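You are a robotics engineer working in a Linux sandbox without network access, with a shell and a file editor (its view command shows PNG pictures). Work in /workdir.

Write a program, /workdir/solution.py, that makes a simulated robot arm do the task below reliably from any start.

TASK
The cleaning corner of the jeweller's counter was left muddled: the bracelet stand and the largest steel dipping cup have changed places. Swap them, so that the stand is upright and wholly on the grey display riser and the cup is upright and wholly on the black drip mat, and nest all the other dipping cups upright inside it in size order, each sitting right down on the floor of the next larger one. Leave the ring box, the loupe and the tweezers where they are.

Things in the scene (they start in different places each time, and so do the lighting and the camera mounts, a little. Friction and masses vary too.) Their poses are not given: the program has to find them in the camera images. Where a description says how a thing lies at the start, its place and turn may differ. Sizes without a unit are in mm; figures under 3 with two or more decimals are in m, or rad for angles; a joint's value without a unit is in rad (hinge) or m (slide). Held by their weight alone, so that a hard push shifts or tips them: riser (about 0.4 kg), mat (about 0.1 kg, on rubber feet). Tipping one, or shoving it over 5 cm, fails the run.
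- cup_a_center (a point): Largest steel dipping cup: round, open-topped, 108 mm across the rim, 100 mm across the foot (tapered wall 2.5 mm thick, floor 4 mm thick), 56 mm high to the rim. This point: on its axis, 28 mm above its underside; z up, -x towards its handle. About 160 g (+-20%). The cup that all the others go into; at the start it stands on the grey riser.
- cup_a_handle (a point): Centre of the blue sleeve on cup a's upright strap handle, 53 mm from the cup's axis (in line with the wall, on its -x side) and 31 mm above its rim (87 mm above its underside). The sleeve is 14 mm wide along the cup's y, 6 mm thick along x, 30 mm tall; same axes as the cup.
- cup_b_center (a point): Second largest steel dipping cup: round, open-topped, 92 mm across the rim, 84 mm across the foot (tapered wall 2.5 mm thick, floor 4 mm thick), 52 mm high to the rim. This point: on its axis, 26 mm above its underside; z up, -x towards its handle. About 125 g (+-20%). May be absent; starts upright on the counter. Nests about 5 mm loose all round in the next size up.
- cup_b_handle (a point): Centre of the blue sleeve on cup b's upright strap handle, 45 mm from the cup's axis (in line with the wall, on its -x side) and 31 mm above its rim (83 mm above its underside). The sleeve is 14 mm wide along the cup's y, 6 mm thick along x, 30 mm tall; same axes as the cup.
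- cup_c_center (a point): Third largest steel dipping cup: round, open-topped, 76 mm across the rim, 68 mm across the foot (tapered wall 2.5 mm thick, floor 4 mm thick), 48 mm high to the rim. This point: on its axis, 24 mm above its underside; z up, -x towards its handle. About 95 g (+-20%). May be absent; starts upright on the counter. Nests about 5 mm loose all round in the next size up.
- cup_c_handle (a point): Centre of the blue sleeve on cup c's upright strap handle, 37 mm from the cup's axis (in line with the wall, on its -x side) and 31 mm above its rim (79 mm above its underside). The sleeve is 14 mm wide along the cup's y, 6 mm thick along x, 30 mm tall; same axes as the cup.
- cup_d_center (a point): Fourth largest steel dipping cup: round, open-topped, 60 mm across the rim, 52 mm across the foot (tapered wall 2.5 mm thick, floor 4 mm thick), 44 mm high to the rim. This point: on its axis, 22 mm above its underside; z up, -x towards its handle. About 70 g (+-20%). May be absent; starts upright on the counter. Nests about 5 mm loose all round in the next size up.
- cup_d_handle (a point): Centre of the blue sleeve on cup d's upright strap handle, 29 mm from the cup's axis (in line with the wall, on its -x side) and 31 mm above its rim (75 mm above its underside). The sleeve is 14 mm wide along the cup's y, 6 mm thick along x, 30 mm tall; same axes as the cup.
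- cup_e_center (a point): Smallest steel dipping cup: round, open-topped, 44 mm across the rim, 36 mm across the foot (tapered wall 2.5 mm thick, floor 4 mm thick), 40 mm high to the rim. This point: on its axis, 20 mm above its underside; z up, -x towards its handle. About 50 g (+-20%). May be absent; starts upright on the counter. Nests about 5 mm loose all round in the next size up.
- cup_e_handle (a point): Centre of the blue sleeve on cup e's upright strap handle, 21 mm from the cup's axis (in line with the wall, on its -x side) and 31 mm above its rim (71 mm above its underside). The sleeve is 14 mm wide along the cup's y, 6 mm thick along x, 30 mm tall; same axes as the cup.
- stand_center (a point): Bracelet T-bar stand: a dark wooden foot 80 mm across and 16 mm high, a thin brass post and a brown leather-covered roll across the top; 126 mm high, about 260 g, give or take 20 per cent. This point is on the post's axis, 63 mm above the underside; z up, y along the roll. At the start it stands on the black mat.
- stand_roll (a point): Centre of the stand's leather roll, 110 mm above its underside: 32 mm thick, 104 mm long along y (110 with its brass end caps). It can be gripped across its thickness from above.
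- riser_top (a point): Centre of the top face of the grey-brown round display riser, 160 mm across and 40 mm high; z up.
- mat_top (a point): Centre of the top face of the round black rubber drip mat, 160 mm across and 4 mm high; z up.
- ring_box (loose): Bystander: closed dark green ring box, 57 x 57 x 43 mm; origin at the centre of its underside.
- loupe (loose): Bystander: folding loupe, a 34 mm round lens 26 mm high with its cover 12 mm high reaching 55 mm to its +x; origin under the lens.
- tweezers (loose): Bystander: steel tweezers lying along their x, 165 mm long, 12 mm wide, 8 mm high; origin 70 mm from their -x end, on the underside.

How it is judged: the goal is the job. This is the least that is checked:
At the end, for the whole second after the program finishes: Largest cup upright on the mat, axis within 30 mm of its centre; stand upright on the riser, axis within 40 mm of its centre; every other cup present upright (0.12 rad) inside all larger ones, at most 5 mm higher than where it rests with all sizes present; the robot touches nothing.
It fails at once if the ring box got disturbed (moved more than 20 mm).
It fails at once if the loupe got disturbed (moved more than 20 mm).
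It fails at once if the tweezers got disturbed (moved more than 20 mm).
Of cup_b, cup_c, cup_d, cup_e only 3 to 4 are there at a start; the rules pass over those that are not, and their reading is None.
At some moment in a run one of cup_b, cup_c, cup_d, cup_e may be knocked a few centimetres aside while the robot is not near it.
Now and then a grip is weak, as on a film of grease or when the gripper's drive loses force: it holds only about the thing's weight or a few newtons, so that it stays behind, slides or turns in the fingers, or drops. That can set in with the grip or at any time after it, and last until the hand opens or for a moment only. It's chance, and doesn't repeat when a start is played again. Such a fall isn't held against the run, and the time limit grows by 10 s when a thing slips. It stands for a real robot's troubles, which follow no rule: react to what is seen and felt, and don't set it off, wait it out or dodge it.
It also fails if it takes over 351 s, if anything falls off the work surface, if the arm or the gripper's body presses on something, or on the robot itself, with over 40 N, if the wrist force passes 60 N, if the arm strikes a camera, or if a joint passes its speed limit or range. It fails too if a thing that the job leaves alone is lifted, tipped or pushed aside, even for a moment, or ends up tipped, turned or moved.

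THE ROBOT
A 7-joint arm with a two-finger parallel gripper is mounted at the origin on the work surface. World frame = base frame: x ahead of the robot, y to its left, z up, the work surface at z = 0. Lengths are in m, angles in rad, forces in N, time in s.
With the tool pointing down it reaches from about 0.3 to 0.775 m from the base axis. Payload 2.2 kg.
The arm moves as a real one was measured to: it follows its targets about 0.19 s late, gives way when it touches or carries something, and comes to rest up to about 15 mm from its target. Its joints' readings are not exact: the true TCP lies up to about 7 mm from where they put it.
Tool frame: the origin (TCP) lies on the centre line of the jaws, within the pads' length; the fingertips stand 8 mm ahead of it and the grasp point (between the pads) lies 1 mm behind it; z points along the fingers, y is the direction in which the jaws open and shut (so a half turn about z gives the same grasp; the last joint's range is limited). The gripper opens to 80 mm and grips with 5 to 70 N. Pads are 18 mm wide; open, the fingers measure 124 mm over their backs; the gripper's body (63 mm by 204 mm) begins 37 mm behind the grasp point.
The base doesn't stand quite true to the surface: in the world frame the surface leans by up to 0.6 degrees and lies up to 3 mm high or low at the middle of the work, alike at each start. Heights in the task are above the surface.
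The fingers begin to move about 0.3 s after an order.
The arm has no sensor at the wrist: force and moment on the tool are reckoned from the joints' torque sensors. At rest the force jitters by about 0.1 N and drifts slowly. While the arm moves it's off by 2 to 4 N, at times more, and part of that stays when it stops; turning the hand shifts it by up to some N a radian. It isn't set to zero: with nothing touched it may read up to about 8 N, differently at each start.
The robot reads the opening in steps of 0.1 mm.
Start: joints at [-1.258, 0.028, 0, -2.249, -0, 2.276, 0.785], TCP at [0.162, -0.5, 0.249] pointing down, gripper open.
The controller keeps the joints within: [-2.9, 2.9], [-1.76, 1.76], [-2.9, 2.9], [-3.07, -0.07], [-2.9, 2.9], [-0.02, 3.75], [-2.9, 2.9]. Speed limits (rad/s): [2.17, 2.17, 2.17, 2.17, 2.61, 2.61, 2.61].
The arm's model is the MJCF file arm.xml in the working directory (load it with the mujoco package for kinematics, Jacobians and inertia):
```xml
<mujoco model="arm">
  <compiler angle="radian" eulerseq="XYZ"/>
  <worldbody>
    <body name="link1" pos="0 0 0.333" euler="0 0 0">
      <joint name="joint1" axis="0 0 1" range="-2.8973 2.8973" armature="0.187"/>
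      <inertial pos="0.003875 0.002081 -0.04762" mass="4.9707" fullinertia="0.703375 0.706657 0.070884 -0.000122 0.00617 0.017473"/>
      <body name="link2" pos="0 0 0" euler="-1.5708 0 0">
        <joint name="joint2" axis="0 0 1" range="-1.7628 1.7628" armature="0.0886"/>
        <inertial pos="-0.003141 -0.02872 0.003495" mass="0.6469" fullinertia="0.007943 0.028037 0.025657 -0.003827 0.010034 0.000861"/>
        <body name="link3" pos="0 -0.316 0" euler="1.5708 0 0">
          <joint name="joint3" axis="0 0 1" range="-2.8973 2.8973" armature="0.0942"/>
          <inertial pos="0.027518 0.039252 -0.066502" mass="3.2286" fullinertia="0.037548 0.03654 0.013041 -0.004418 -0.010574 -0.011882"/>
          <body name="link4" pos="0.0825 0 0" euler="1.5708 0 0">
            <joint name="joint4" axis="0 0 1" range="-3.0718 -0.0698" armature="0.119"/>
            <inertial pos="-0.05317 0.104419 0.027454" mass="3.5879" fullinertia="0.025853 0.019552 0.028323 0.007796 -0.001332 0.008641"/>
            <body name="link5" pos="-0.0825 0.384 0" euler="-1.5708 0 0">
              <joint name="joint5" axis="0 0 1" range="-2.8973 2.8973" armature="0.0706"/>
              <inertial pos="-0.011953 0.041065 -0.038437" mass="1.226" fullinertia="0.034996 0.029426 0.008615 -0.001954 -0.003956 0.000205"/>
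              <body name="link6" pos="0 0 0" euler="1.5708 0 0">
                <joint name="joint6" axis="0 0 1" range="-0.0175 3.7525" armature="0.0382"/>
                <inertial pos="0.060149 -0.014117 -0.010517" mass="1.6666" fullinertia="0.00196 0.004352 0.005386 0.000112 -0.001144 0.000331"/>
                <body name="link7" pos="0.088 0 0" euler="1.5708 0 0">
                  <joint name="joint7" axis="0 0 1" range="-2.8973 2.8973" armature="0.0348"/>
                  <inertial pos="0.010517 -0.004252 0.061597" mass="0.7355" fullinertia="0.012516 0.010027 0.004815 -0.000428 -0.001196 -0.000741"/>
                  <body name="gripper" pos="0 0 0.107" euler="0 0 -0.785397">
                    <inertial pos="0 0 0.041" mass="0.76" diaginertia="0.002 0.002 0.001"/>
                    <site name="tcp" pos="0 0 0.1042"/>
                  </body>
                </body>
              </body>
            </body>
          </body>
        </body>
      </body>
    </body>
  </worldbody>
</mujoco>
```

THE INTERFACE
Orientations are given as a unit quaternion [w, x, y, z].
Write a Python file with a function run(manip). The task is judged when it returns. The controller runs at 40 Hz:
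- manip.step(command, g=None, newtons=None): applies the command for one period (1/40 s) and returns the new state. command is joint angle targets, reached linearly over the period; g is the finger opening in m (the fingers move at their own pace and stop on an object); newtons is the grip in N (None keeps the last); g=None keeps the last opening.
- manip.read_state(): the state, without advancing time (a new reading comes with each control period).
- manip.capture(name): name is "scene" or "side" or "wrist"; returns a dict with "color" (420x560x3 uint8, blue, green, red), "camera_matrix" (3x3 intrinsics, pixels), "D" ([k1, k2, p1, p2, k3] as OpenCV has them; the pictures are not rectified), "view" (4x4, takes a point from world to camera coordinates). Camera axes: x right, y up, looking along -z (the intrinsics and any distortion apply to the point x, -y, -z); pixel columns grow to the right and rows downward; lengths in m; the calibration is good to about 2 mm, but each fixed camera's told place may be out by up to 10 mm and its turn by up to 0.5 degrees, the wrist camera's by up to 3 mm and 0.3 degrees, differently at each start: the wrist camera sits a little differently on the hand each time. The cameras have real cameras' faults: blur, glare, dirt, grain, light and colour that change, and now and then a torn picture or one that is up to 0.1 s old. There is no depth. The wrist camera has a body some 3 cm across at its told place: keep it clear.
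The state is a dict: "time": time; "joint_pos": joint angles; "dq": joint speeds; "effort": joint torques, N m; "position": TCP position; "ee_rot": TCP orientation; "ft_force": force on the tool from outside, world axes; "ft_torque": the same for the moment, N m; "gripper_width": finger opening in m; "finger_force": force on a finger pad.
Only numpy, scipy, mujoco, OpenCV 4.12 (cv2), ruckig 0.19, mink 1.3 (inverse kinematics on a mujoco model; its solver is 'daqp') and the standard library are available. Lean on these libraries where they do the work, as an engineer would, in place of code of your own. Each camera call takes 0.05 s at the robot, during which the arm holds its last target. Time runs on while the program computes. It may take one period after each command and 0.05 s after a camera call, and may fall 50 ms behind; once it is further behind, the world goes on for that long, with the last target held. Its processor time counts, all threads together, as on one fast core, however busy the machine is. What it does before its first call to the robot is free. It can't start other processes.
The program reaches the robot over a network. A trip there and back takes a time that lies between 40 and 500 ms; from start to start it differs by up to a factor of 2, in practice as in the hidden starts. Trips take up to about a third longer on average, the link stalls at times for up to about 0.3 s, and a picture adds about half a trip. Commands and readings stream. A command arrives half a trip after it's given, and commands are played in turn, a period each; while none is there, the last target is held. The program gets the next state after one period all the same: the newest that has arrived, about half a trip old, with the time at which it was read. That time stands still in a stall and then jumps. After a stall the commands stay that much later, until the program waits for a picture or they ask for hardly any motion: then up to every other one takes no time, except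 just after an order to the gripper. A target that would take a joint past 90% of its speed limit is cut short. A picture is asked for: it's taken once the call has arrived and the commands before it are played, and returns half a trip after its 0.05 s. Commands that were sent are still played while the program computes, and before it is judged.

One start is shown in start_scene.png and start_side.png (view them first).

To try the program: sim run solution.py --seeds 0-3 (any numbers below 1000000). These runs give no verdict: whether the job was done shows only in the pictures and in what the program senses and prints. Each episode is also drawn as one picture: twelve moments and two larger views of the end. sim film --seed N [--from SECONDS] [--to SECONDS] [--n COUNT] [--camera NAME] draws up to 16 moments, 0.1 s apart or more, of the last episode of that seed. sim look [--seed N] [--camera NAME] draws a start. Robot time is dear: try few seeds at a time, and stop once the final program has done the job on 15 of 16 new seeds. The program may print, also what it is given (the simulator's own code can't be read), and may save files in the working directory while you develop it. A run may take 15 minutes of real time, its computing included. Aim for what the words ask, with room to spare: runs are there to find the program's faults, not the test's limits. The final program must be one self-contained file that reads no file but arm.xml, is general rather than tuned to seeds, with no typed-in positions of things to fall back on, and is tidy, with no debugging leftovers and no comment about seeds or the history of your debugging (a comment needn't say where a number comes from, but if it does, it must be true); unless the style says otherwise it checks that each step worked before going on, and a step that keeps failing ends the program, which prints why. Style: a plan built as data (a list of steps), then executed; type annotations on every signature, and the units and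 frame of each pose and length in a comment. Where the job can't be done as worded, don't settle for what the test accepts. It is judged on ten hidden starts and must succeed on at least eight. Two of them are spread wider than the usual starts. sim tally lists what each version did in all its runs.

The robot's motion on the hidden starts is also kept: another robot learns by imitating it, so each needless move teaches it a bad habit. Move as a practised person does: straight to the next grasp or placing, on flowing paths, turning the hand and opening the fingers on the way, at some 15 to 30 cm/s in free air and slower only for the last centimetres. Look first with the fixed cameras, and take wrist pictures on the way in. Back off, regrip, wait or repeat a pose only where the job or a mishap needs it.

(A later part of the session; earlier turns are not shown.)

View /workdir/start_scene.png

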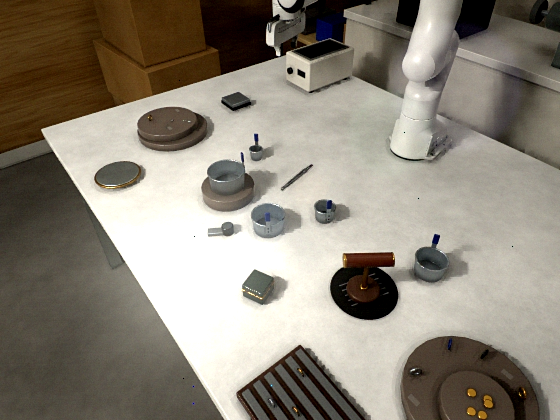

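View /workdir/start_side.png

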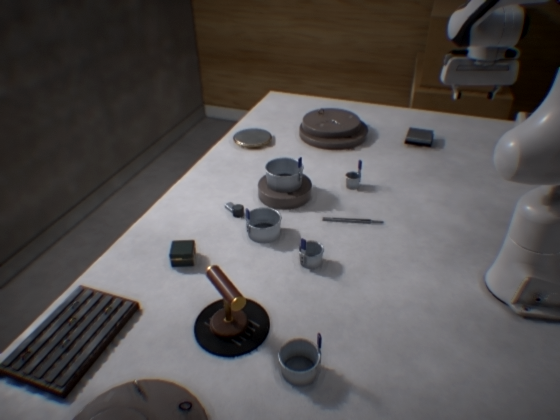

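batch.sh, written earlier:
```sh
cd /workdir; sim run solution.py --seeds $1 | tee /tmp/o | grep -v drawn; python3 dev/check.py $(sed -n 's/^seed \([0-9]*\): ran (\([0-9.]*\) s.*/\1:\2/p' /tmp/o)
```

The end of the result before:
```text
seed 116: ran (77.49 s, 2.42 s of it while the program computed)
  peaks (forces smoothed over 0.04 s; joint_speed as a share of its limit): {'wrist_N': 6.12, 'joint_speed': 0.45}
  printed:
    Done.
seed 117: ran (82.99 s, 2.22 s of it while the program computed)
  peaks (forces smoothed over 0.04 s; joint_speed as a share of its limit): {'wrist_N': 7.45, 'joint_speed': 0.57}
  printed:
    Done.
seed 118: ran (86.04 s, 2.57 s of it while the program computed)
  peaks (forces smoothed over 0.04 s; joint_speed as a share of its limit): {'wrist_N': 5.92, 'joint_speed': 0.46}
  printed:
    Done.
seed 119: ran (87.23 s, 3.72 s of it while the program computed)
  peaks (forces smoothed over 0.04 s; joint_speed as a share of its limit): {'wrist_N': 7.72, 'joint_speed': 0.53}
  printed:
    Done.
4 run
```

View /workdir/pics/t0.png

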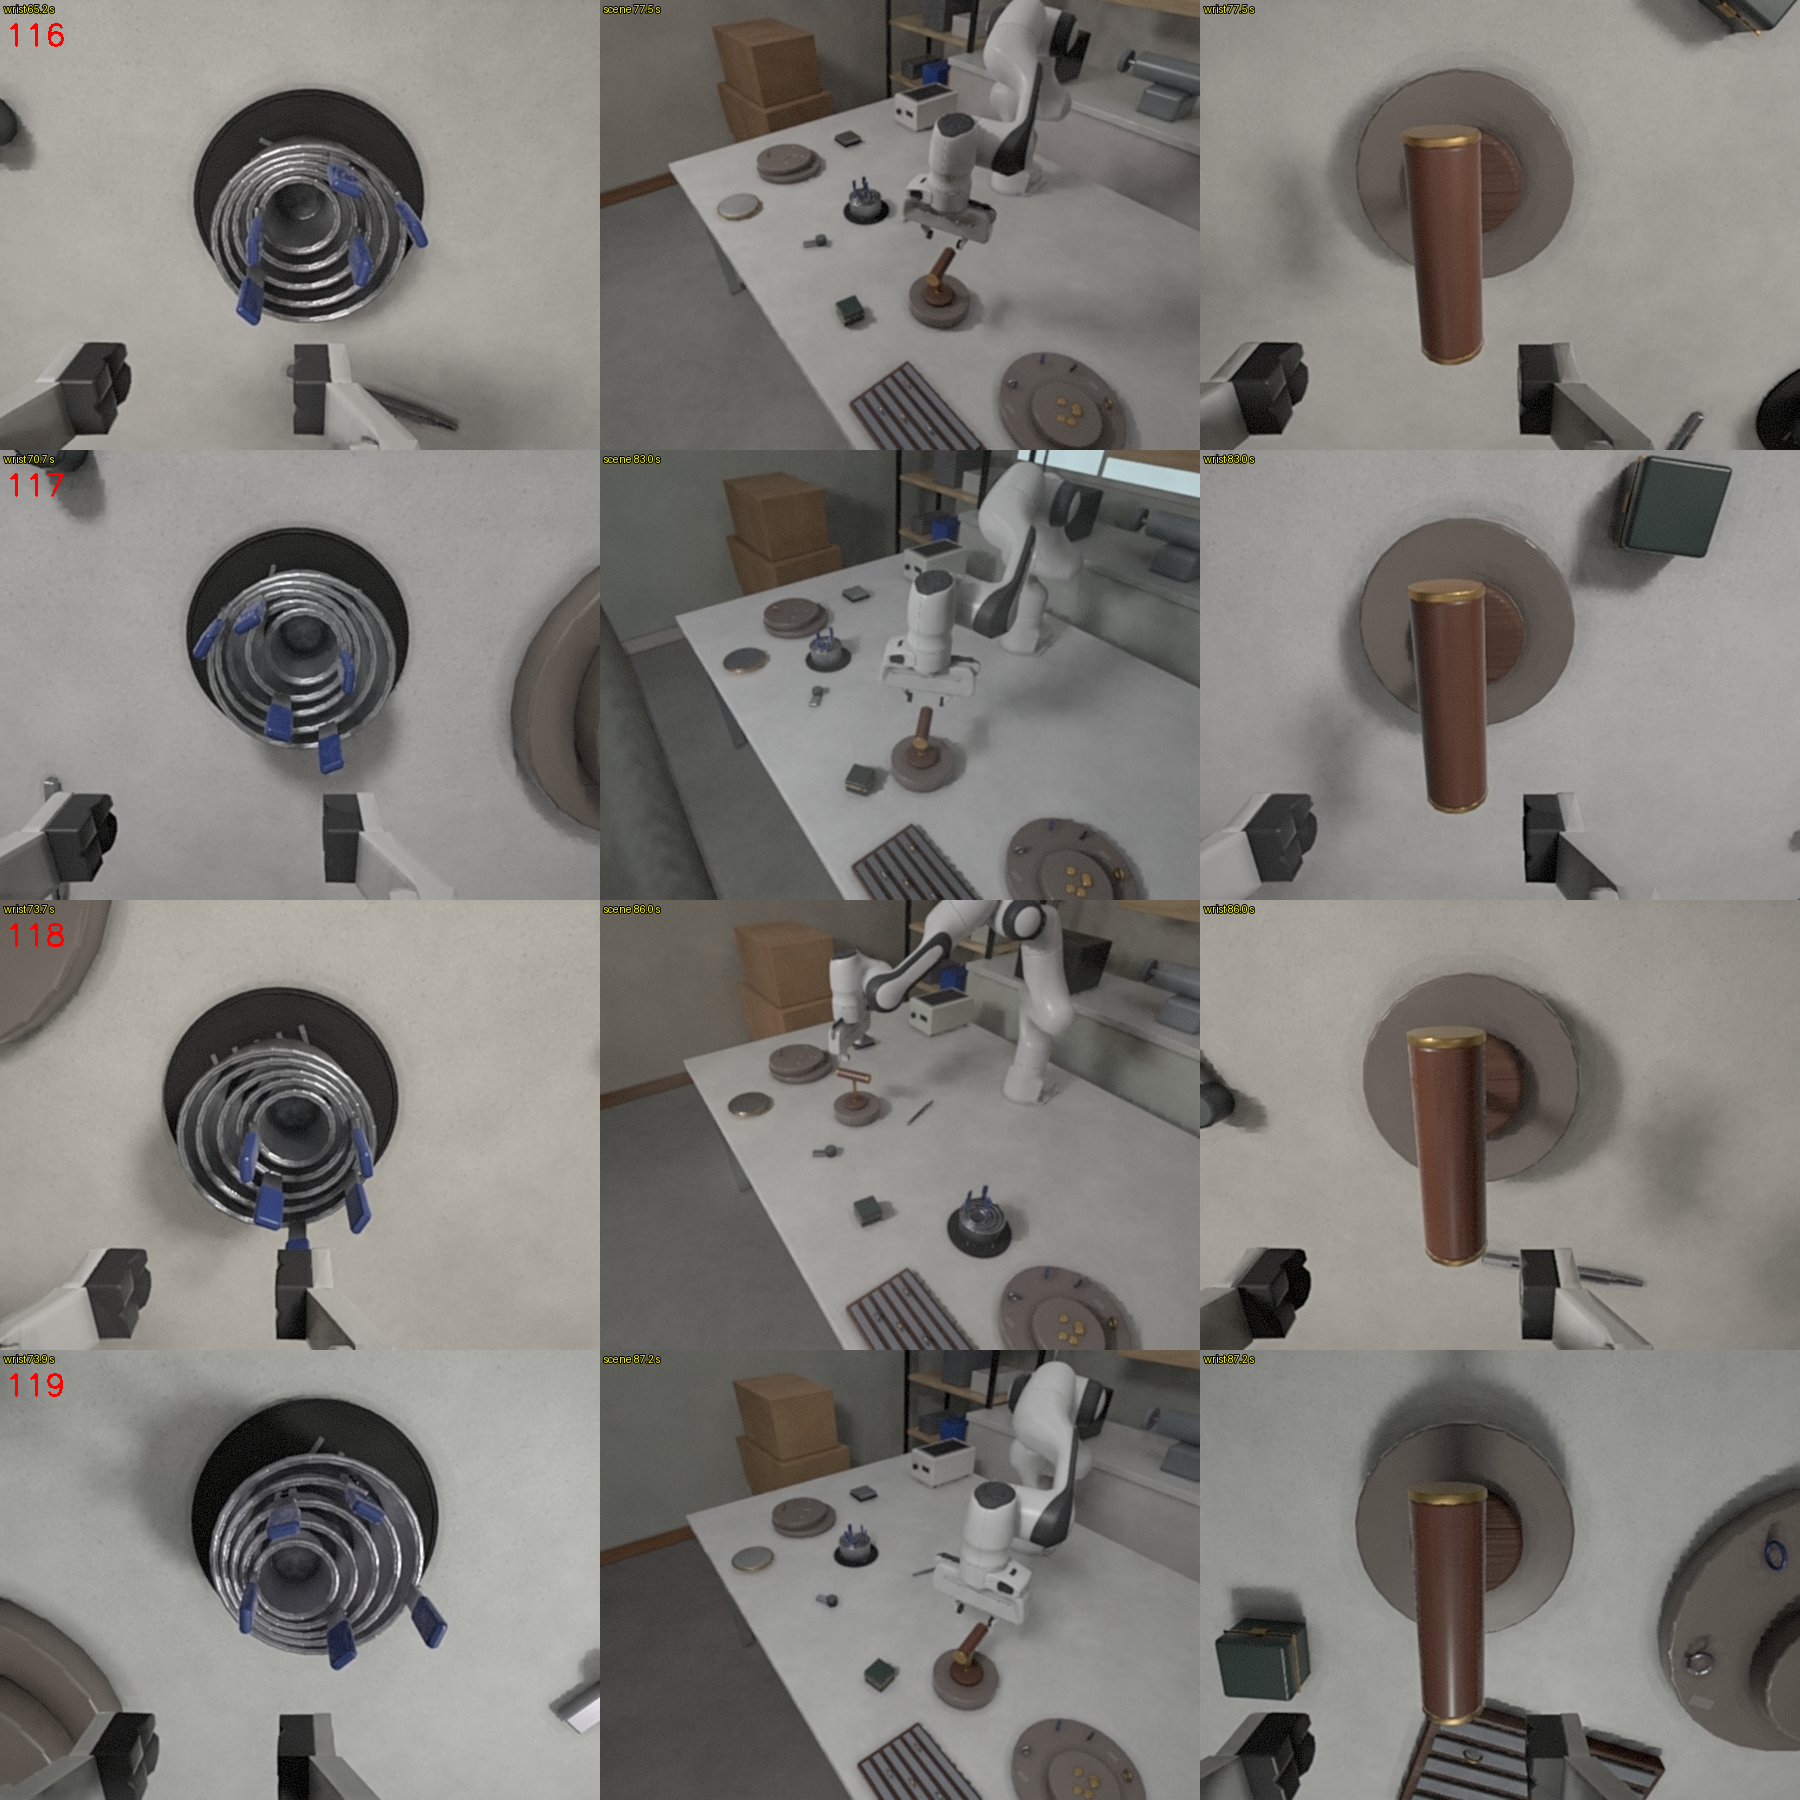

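```bash
cd /workdir; bash dev/batch.sh 120-123
```

View /workdir/pics/t0.png

```text
seed 120: ran (73.04 s, 2.25 s of it while the program computed)
  peaks (forces smoothed over 0.04 s; joint_speed as a share of its limit): {'wrist_N': 8.55, 'joint_speed': 0.57}
  printed:
    Done.
seed 121: ran (69.19 s, 1.82 s of it while the program computed)
  peaks (forces smoothed over 0.04 s; joint_speed as a share of its limit): {'wrist_N': 6.84, 'joint_speed': 0.55}
  printed:
    Done.
seed 122: ran (71.63 s, 1.97 s of it while the program computed)
  peaks (forces smoothed over 0.04 s; joint_speed as a share of its limit): {'wrist_N': 7.33, 'joint_speed': 0.54}
  printed:
    Done.
seed 123: ran (68.53 s, 2.12 s of it while the program computed)
  peaks (forces smoothed over 0.04 s; joint_speed as a share of its limit): {'wrist_N': 4.89, 'joint_speed': 0.5}
  printed:
    Done.
4 run
```

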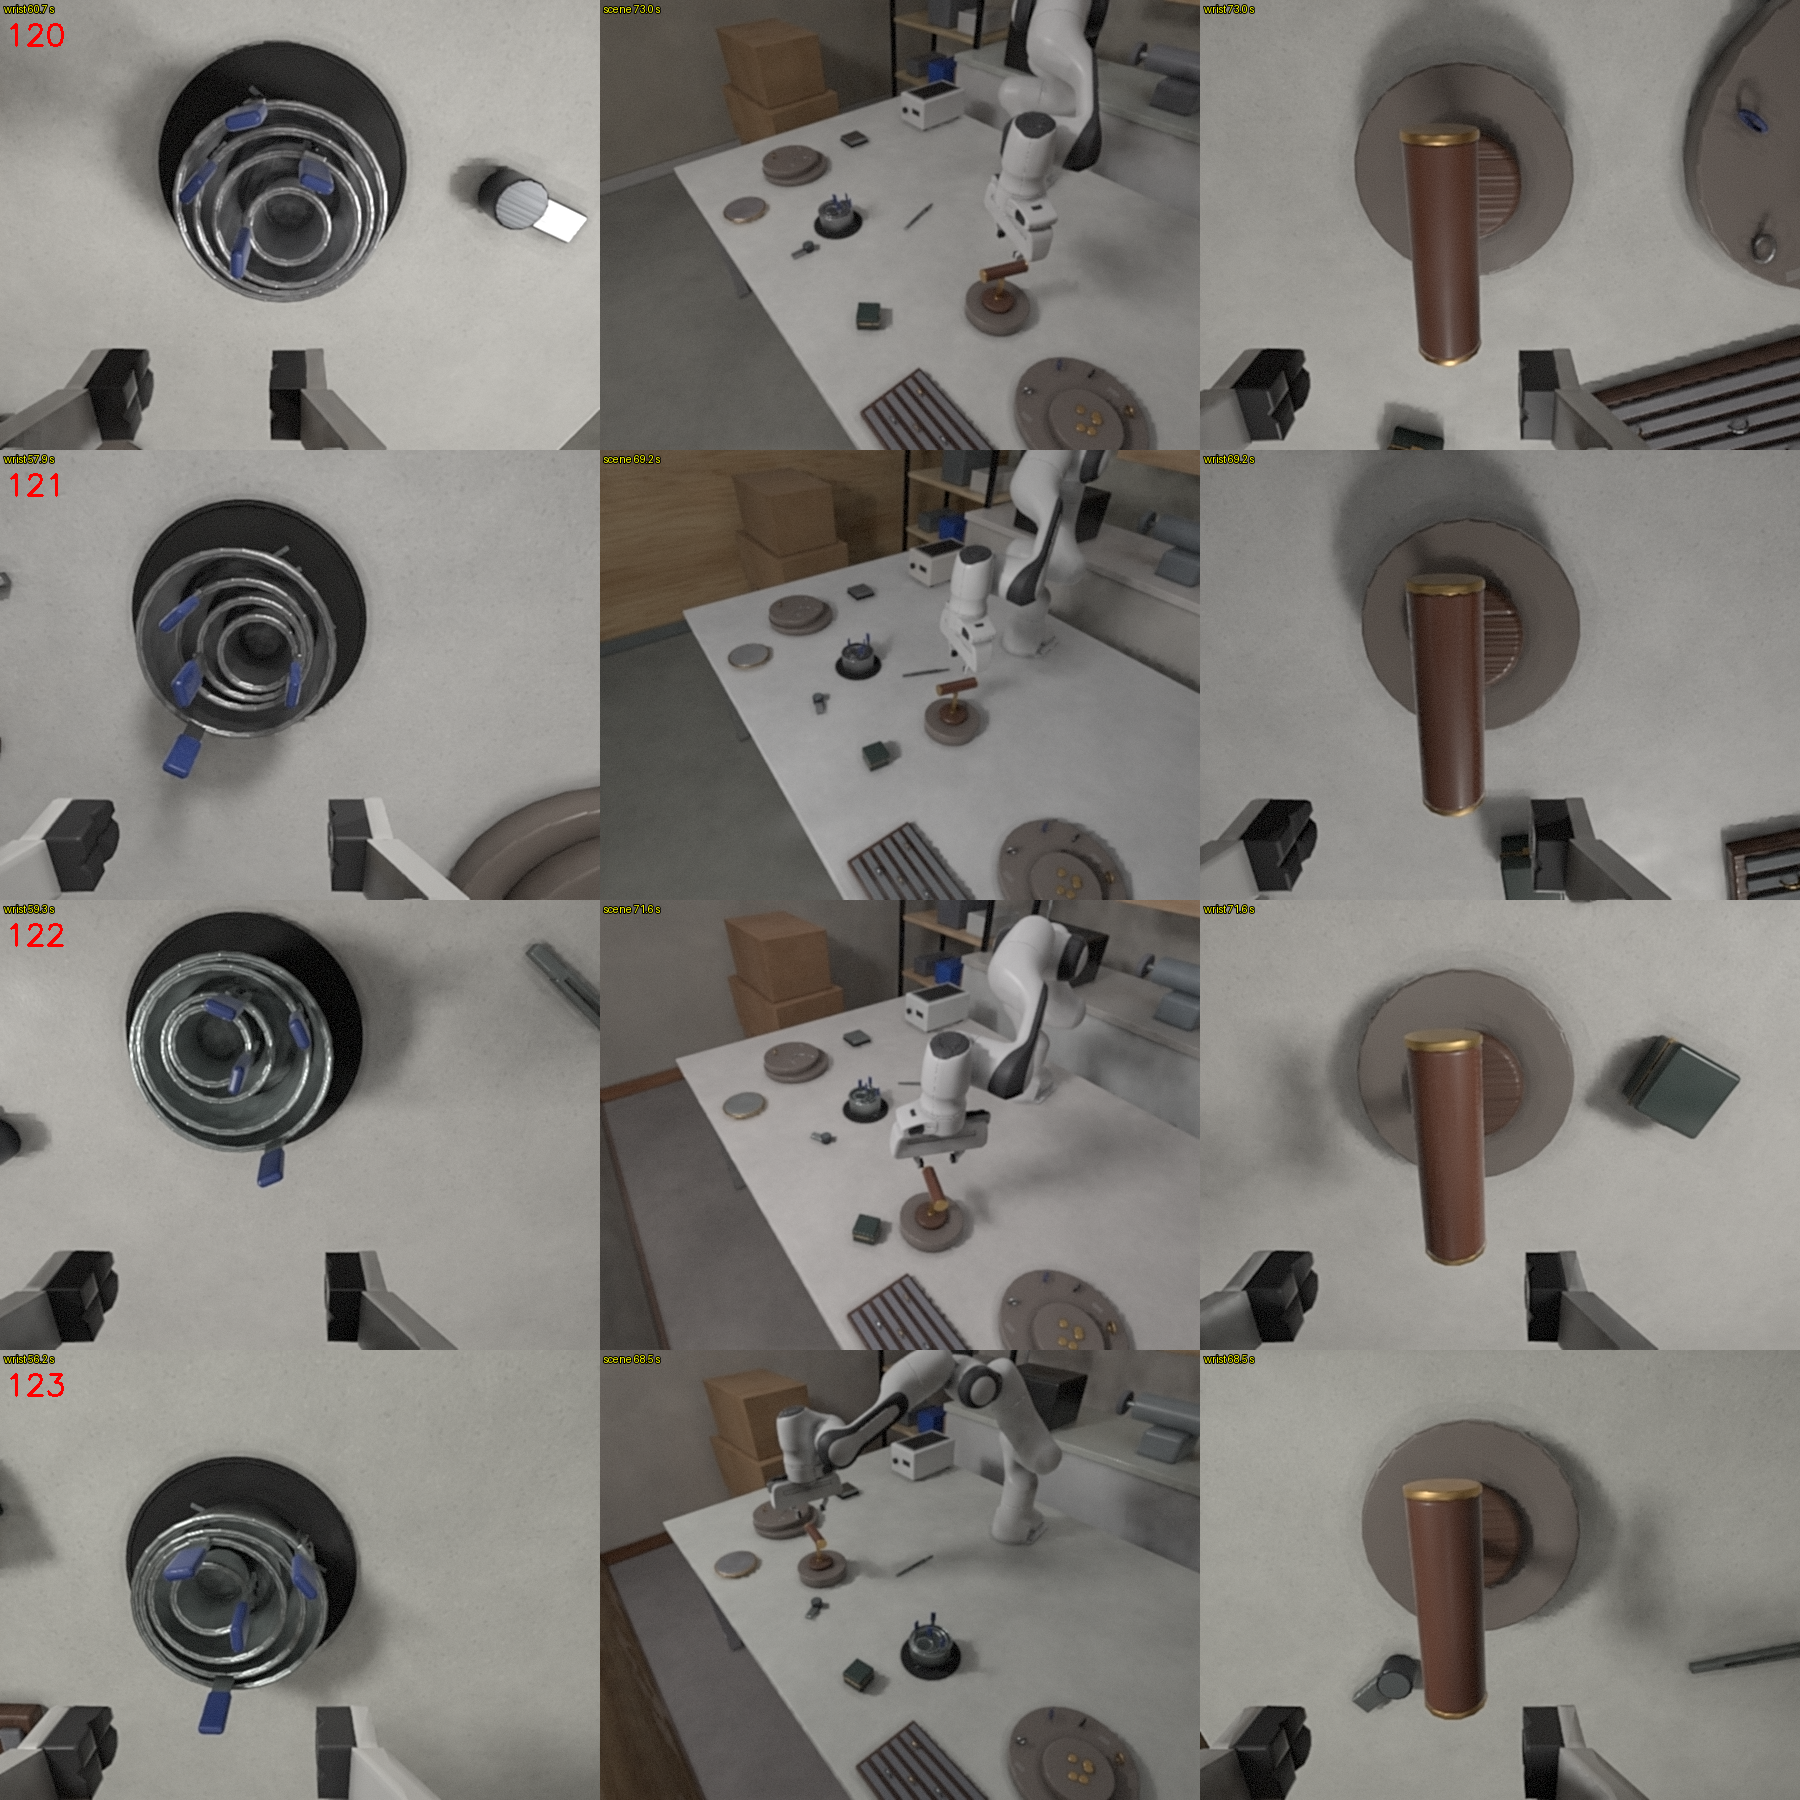

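```bash
cd /workdir; bash dev/batch.sh 124-127; sim tally | tail -8; md5sum solution.py; grep -n -i "seed\|debug\|DBG\|open(" solution.py
```

View /workdir/pics/t0.png

```text
seed 124: ran (84.1 s, 2.42 s of it while the program computed)
  peaks (forces smoothed over 0.04 s; joint_speed as a share of its limit): {'wrist_N': 5.11, 'joint_speed': 0.44}
  printed:
    Done.
seed 125: ran (84.53 s, 2.71 s of it while the program computed)
  peaks (forces smoothed over 0.04 s; joint_speed as a share of its limit): {'wrist_N': 11.08, 'joint_speed': 0.52}
  printed:
    Done.
seed 126: ran (84.7 s, 2.11 s of it while the program computed)
  peaks (forces smoothed over 0.04 s; joint_speed as a share of its limit): {'wrist_N': 8.76, 'joint_speed': 0.5}
  printed:
    Done.
seed 127: ran (72.53 s, 1.88 s of it while the program computed)
  peaks (forces smoothed over 0.04 s; joint_speed as a share of its limit): {'wrist_N': 9.11, 'joint_speed': 0.49}
  printed:
    Done.
4 run
version 9, dev/trial.py: 4 runs, on seeds 14-17; peak wrist force 3 N, highest fall 102 mm, largest shift of a thing to be left alone 0 mm
version 10, dev/trial.py: 3 runs, on seeds 18-20; peak wrist force 6 N, highest fall 1 mm, largest shift of a thing to be left alone 0 mm
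version 11, dev/trial.py: 2 runs, on seeds 21-22; peak wrist force 19 N, highest fall 97 mm, largest shift of a thing to be left alone 0 mm
version 12, dev/trial.py: 1 runs, on seeds 23; peak wrist force 8 N, highest fall 90 mm, largest shift of a thing to be left alone 0 mm
version 13, solution.py: 12 runs, on seeds 100-111; peak wrist force 20 N, highest fall 1 mm, largest shift of a thing to be left alone 31 mm
version 14, dev/trial.py: 1 runs, on seeds 110; peak wrist force 20 N, highest fall 0 mm, largest shift of a thing to be left alone 0 mm
version 15, dev/trial.py: 1 runs, on seeds 110; peak wrist force 14 N, highest fall 1 mm, largest shift of a thing to be left alone 0 mm
version 16, solution.py as it stands: 16 runs, on seeds 112-127; peak wrist force 11 N, highest fall 0 mm, largest shift of a thing to be left alone 0 mm
64f5b7c620b6bc3315a2cad7eaefebf7  solution.py
```

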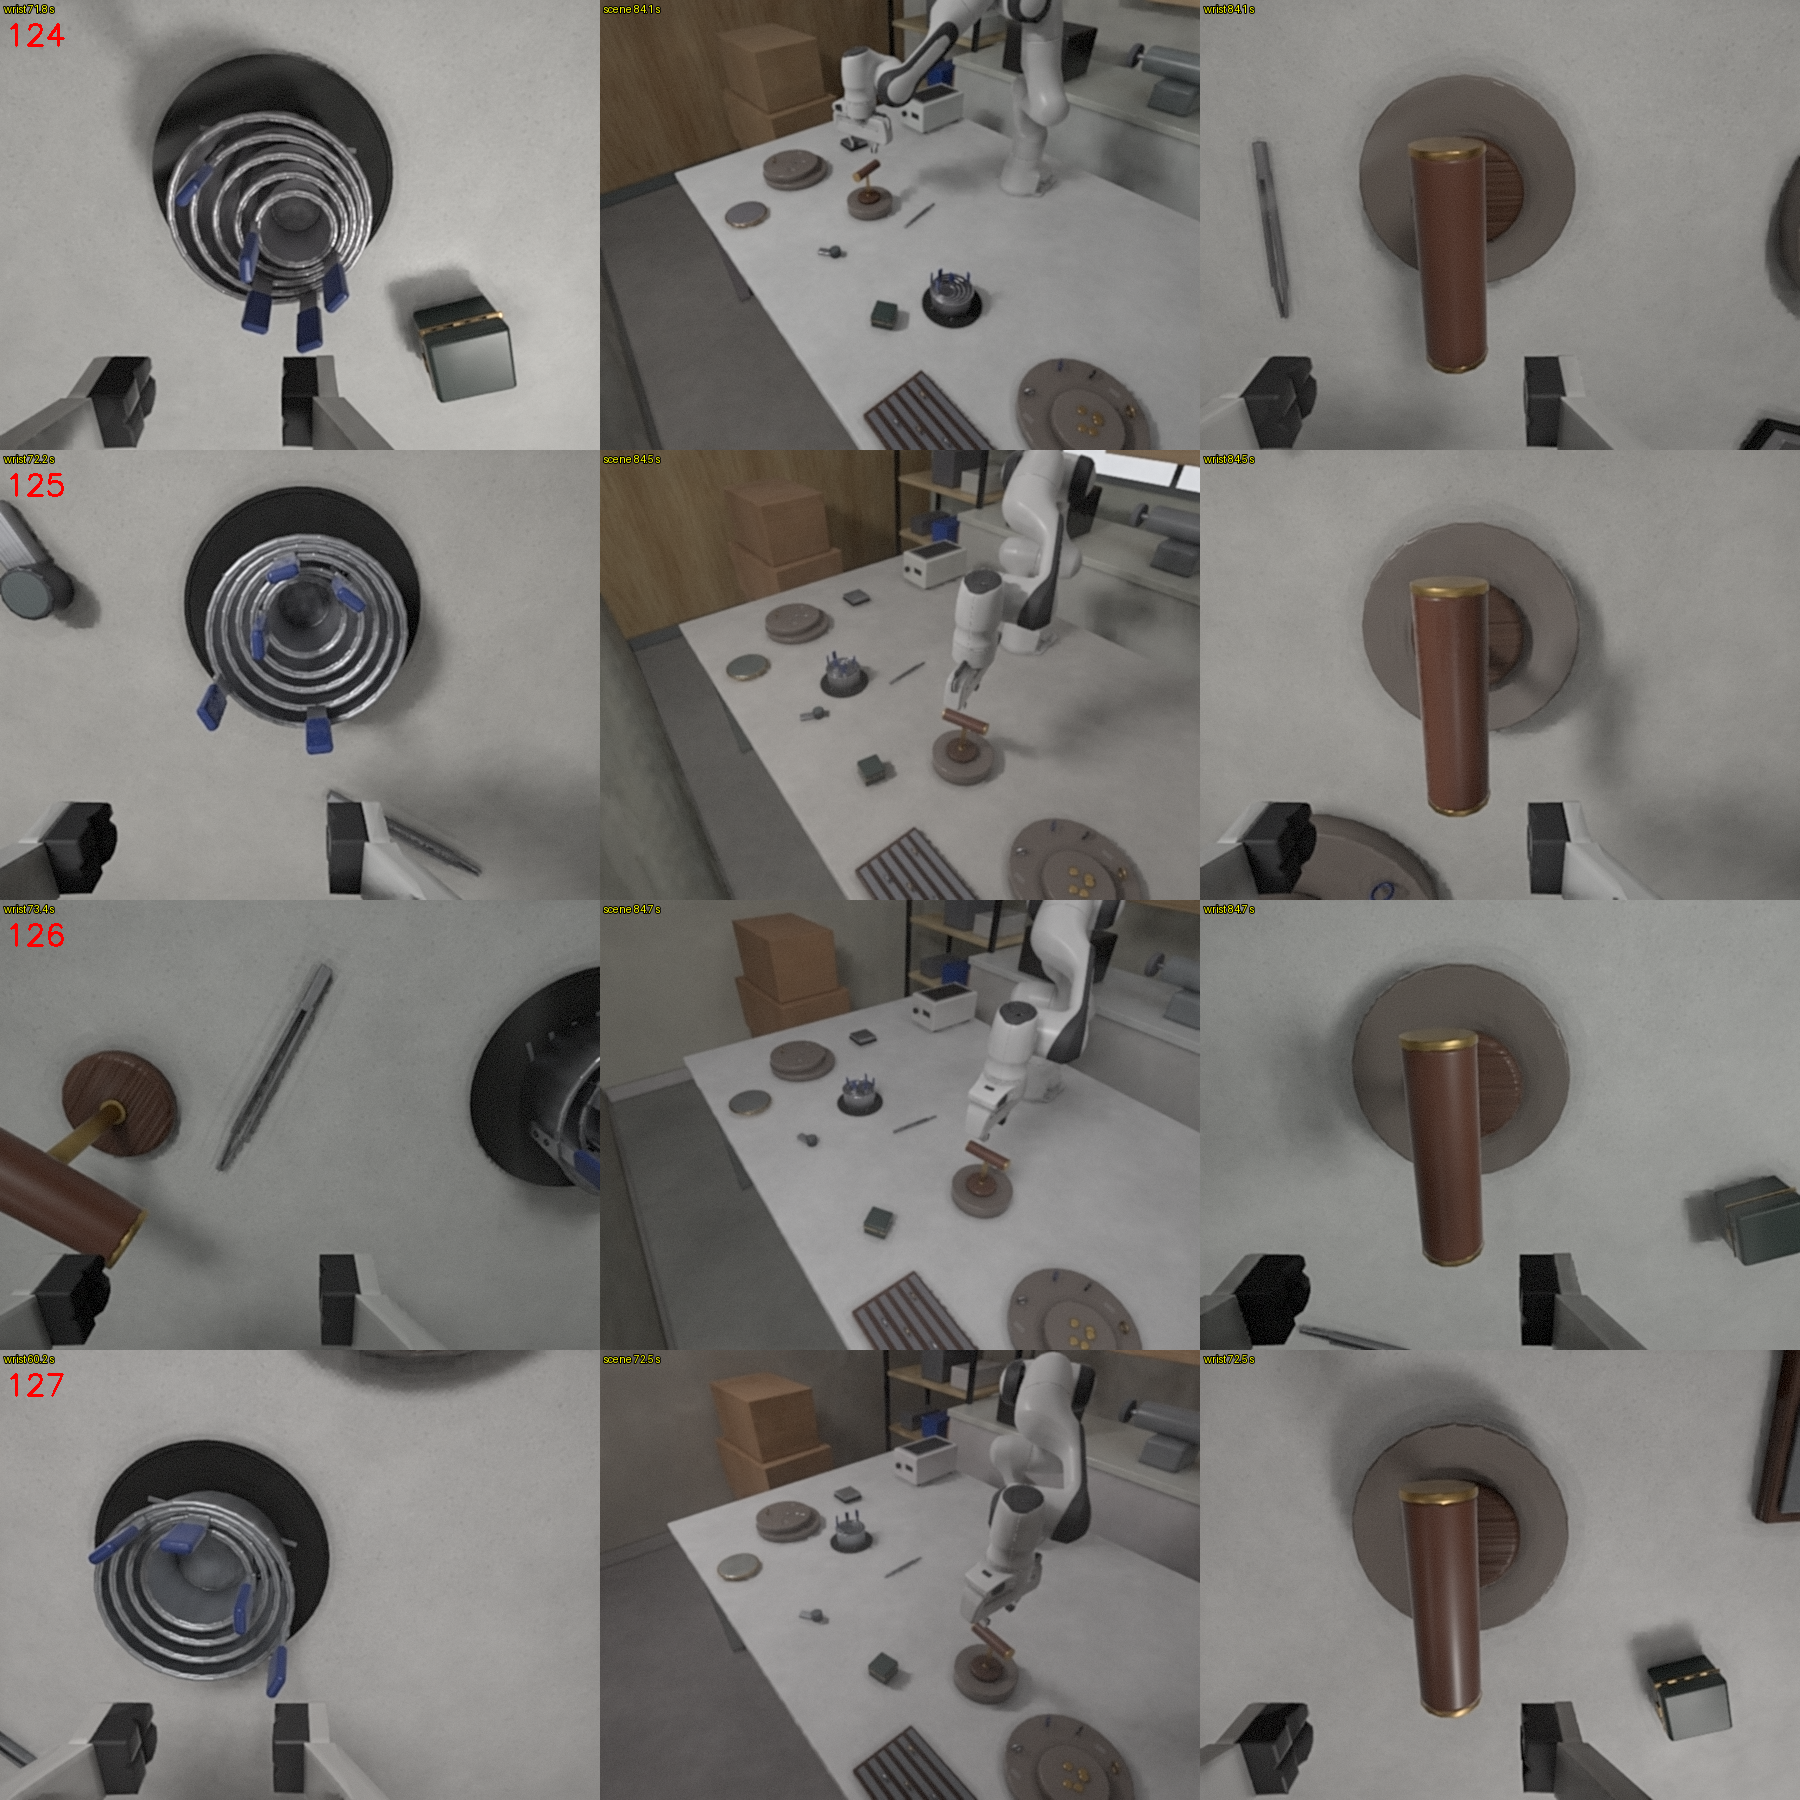

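```bash
cd /workdir; cat > dev/diff.py <<'P'
import subprocess,cv2,numpy as np,os,sys
def film(sd,a,cam):
    o=subprocess.run(f'sim film --seed {sd} --from {a} --n 1 --camera {cam}',shell=True,capture_output=True,text=True).stdout
    f=o.split()[-1];im=cv2.imread(f);os.remove(f);return im[:,:600]
T={100:86.5,101:73,102:83.5,103:69.3,104:80.5,105:72,106:80.7,107:90.6,108:68.3,109:85.7,111:71,110:78}
ims=[]
for sd,t in T.items():
    a,b=[cv2.cvtColor(film(sd,x,'scene'),cv2.COLOR_BGR2GRAY).astype(float) for x in (0,t)]
    a*=150/np.median(a[200:,250:]);b*=150/np.median(b[200:,250:])
    im=np.clip(np.dstack([a,a,b]),0,255).astype(np.uint8)[120:400,140:460];im=cv2.resize(im,None,fx=1.6,fy=1.6);cv2.putText(im,str(sd),(5,25),0,.9,(0,255,255),2);ims.append(im)
cv2.imwrite('pics/t0.png',np.vstack([np.hstack(ims[i:i+4]) for i in (0,4,8)]))
P
python3 dev/diff.py; sim film --seed 126 --from 71.8 --to 72.6 --n 2 --camera wrist; cp $(ls -t pics/part_*_126.png | head -1) pics/t1.png
```

View /workdir/pics/t0.png

View /workdir/pics/t1.png

```text
picture: /workdir/pics/part_5_126.png
```

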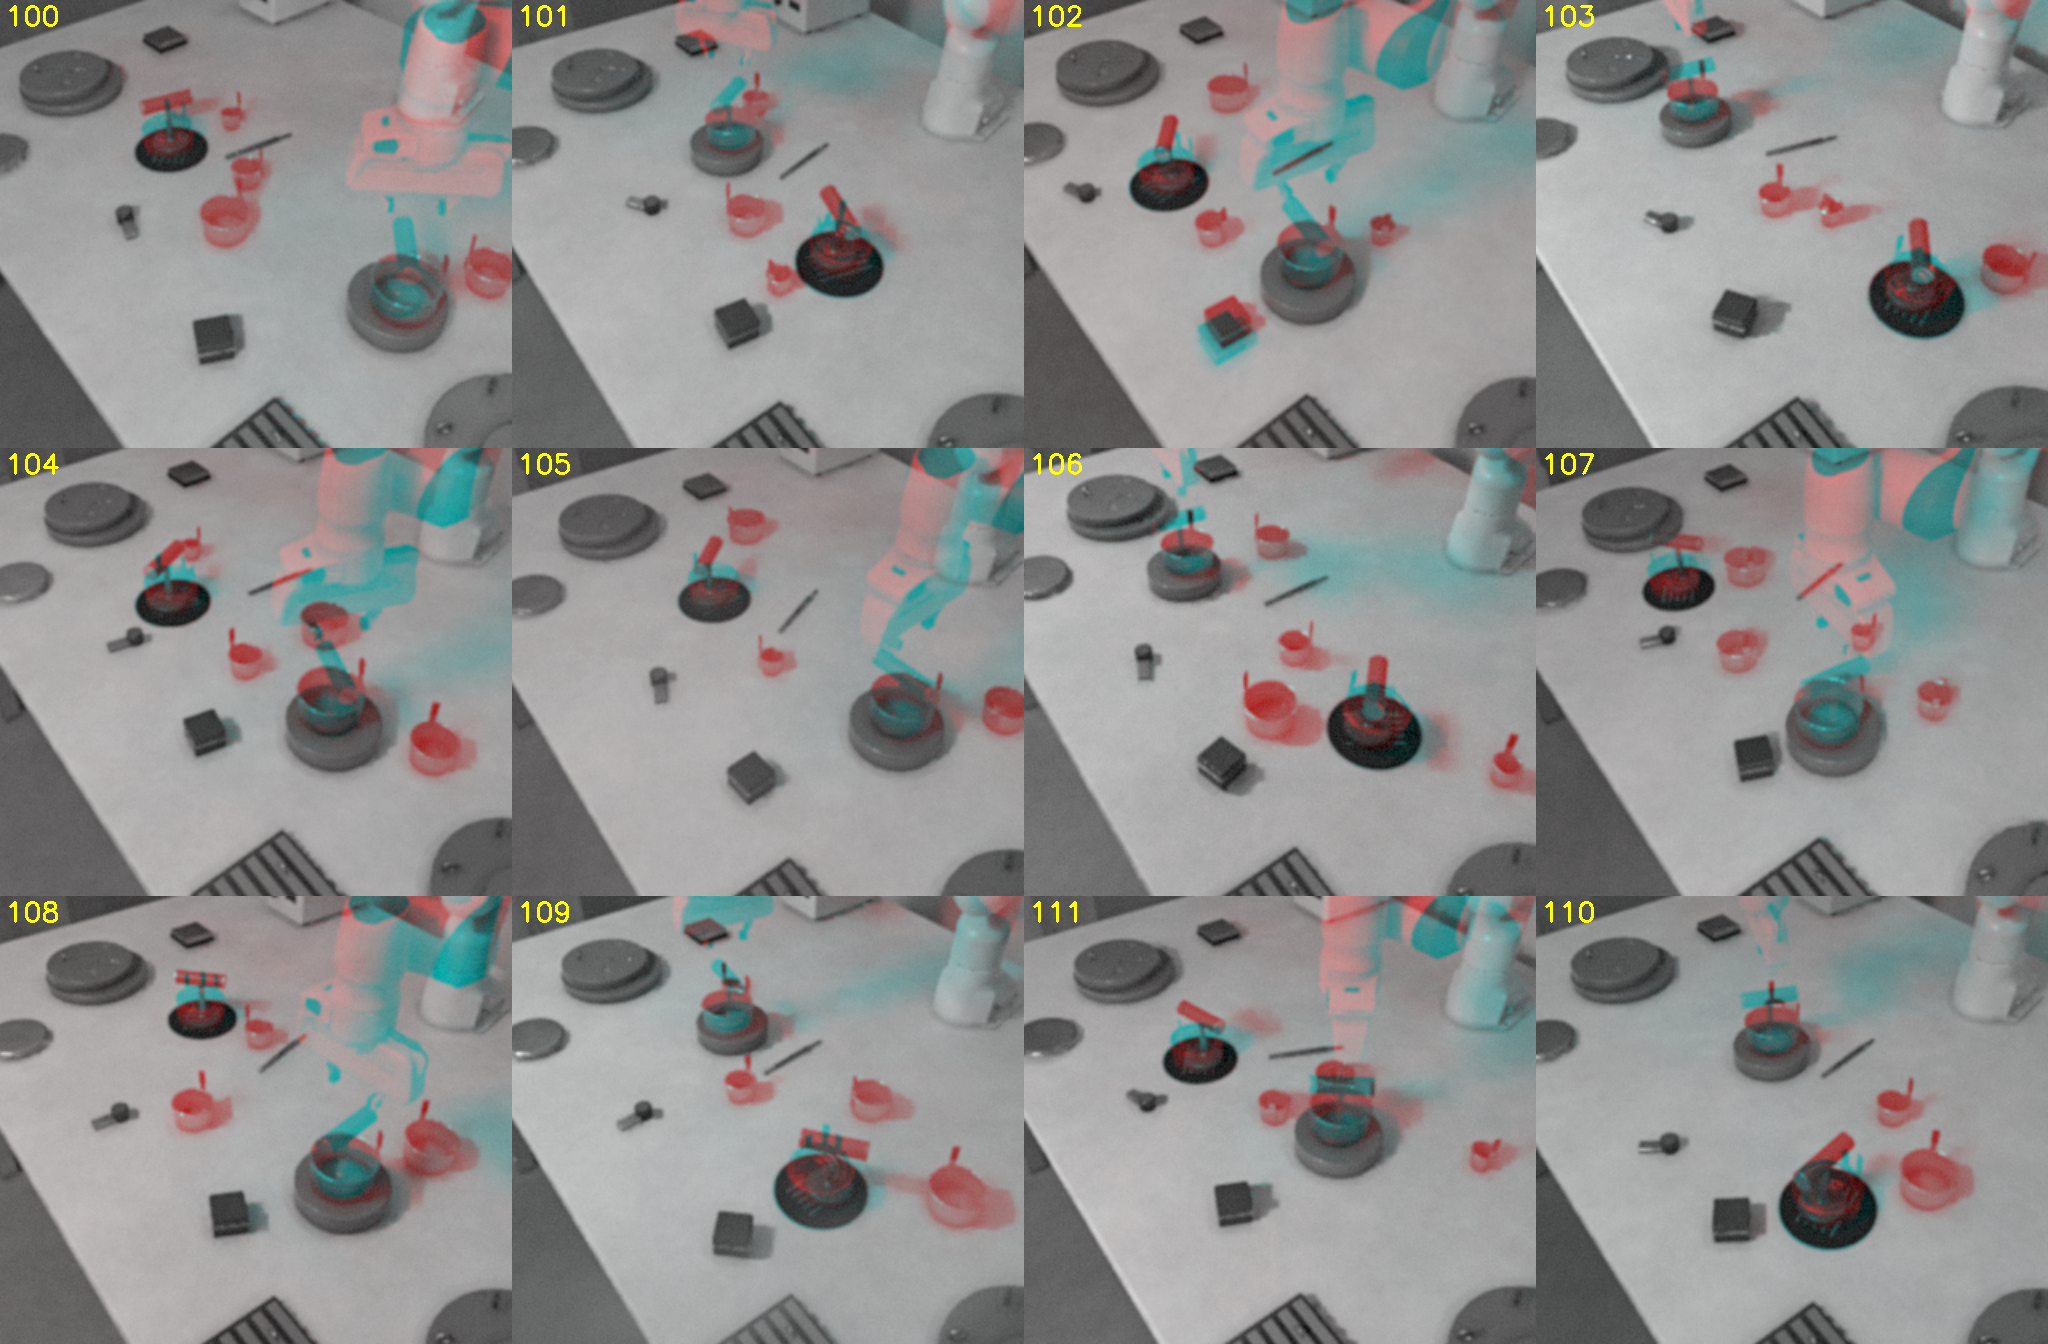

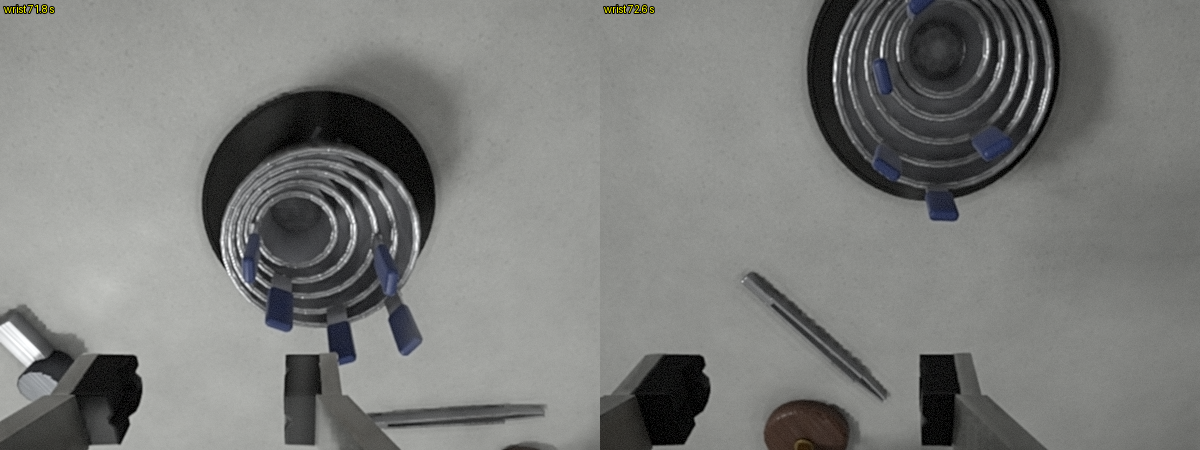

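```bash
cd /workdir; sim film --seed 102 --from 30 --to 60 --n 16 --camera side; cp $(ls -t pics/part_*_102.png | head -1) pics/t1.png
```

View /workdir/pics/t1.png

View /workdir/pics/film_58_102.png

```text
picture: /workdir/pics/part_6_102.png
```

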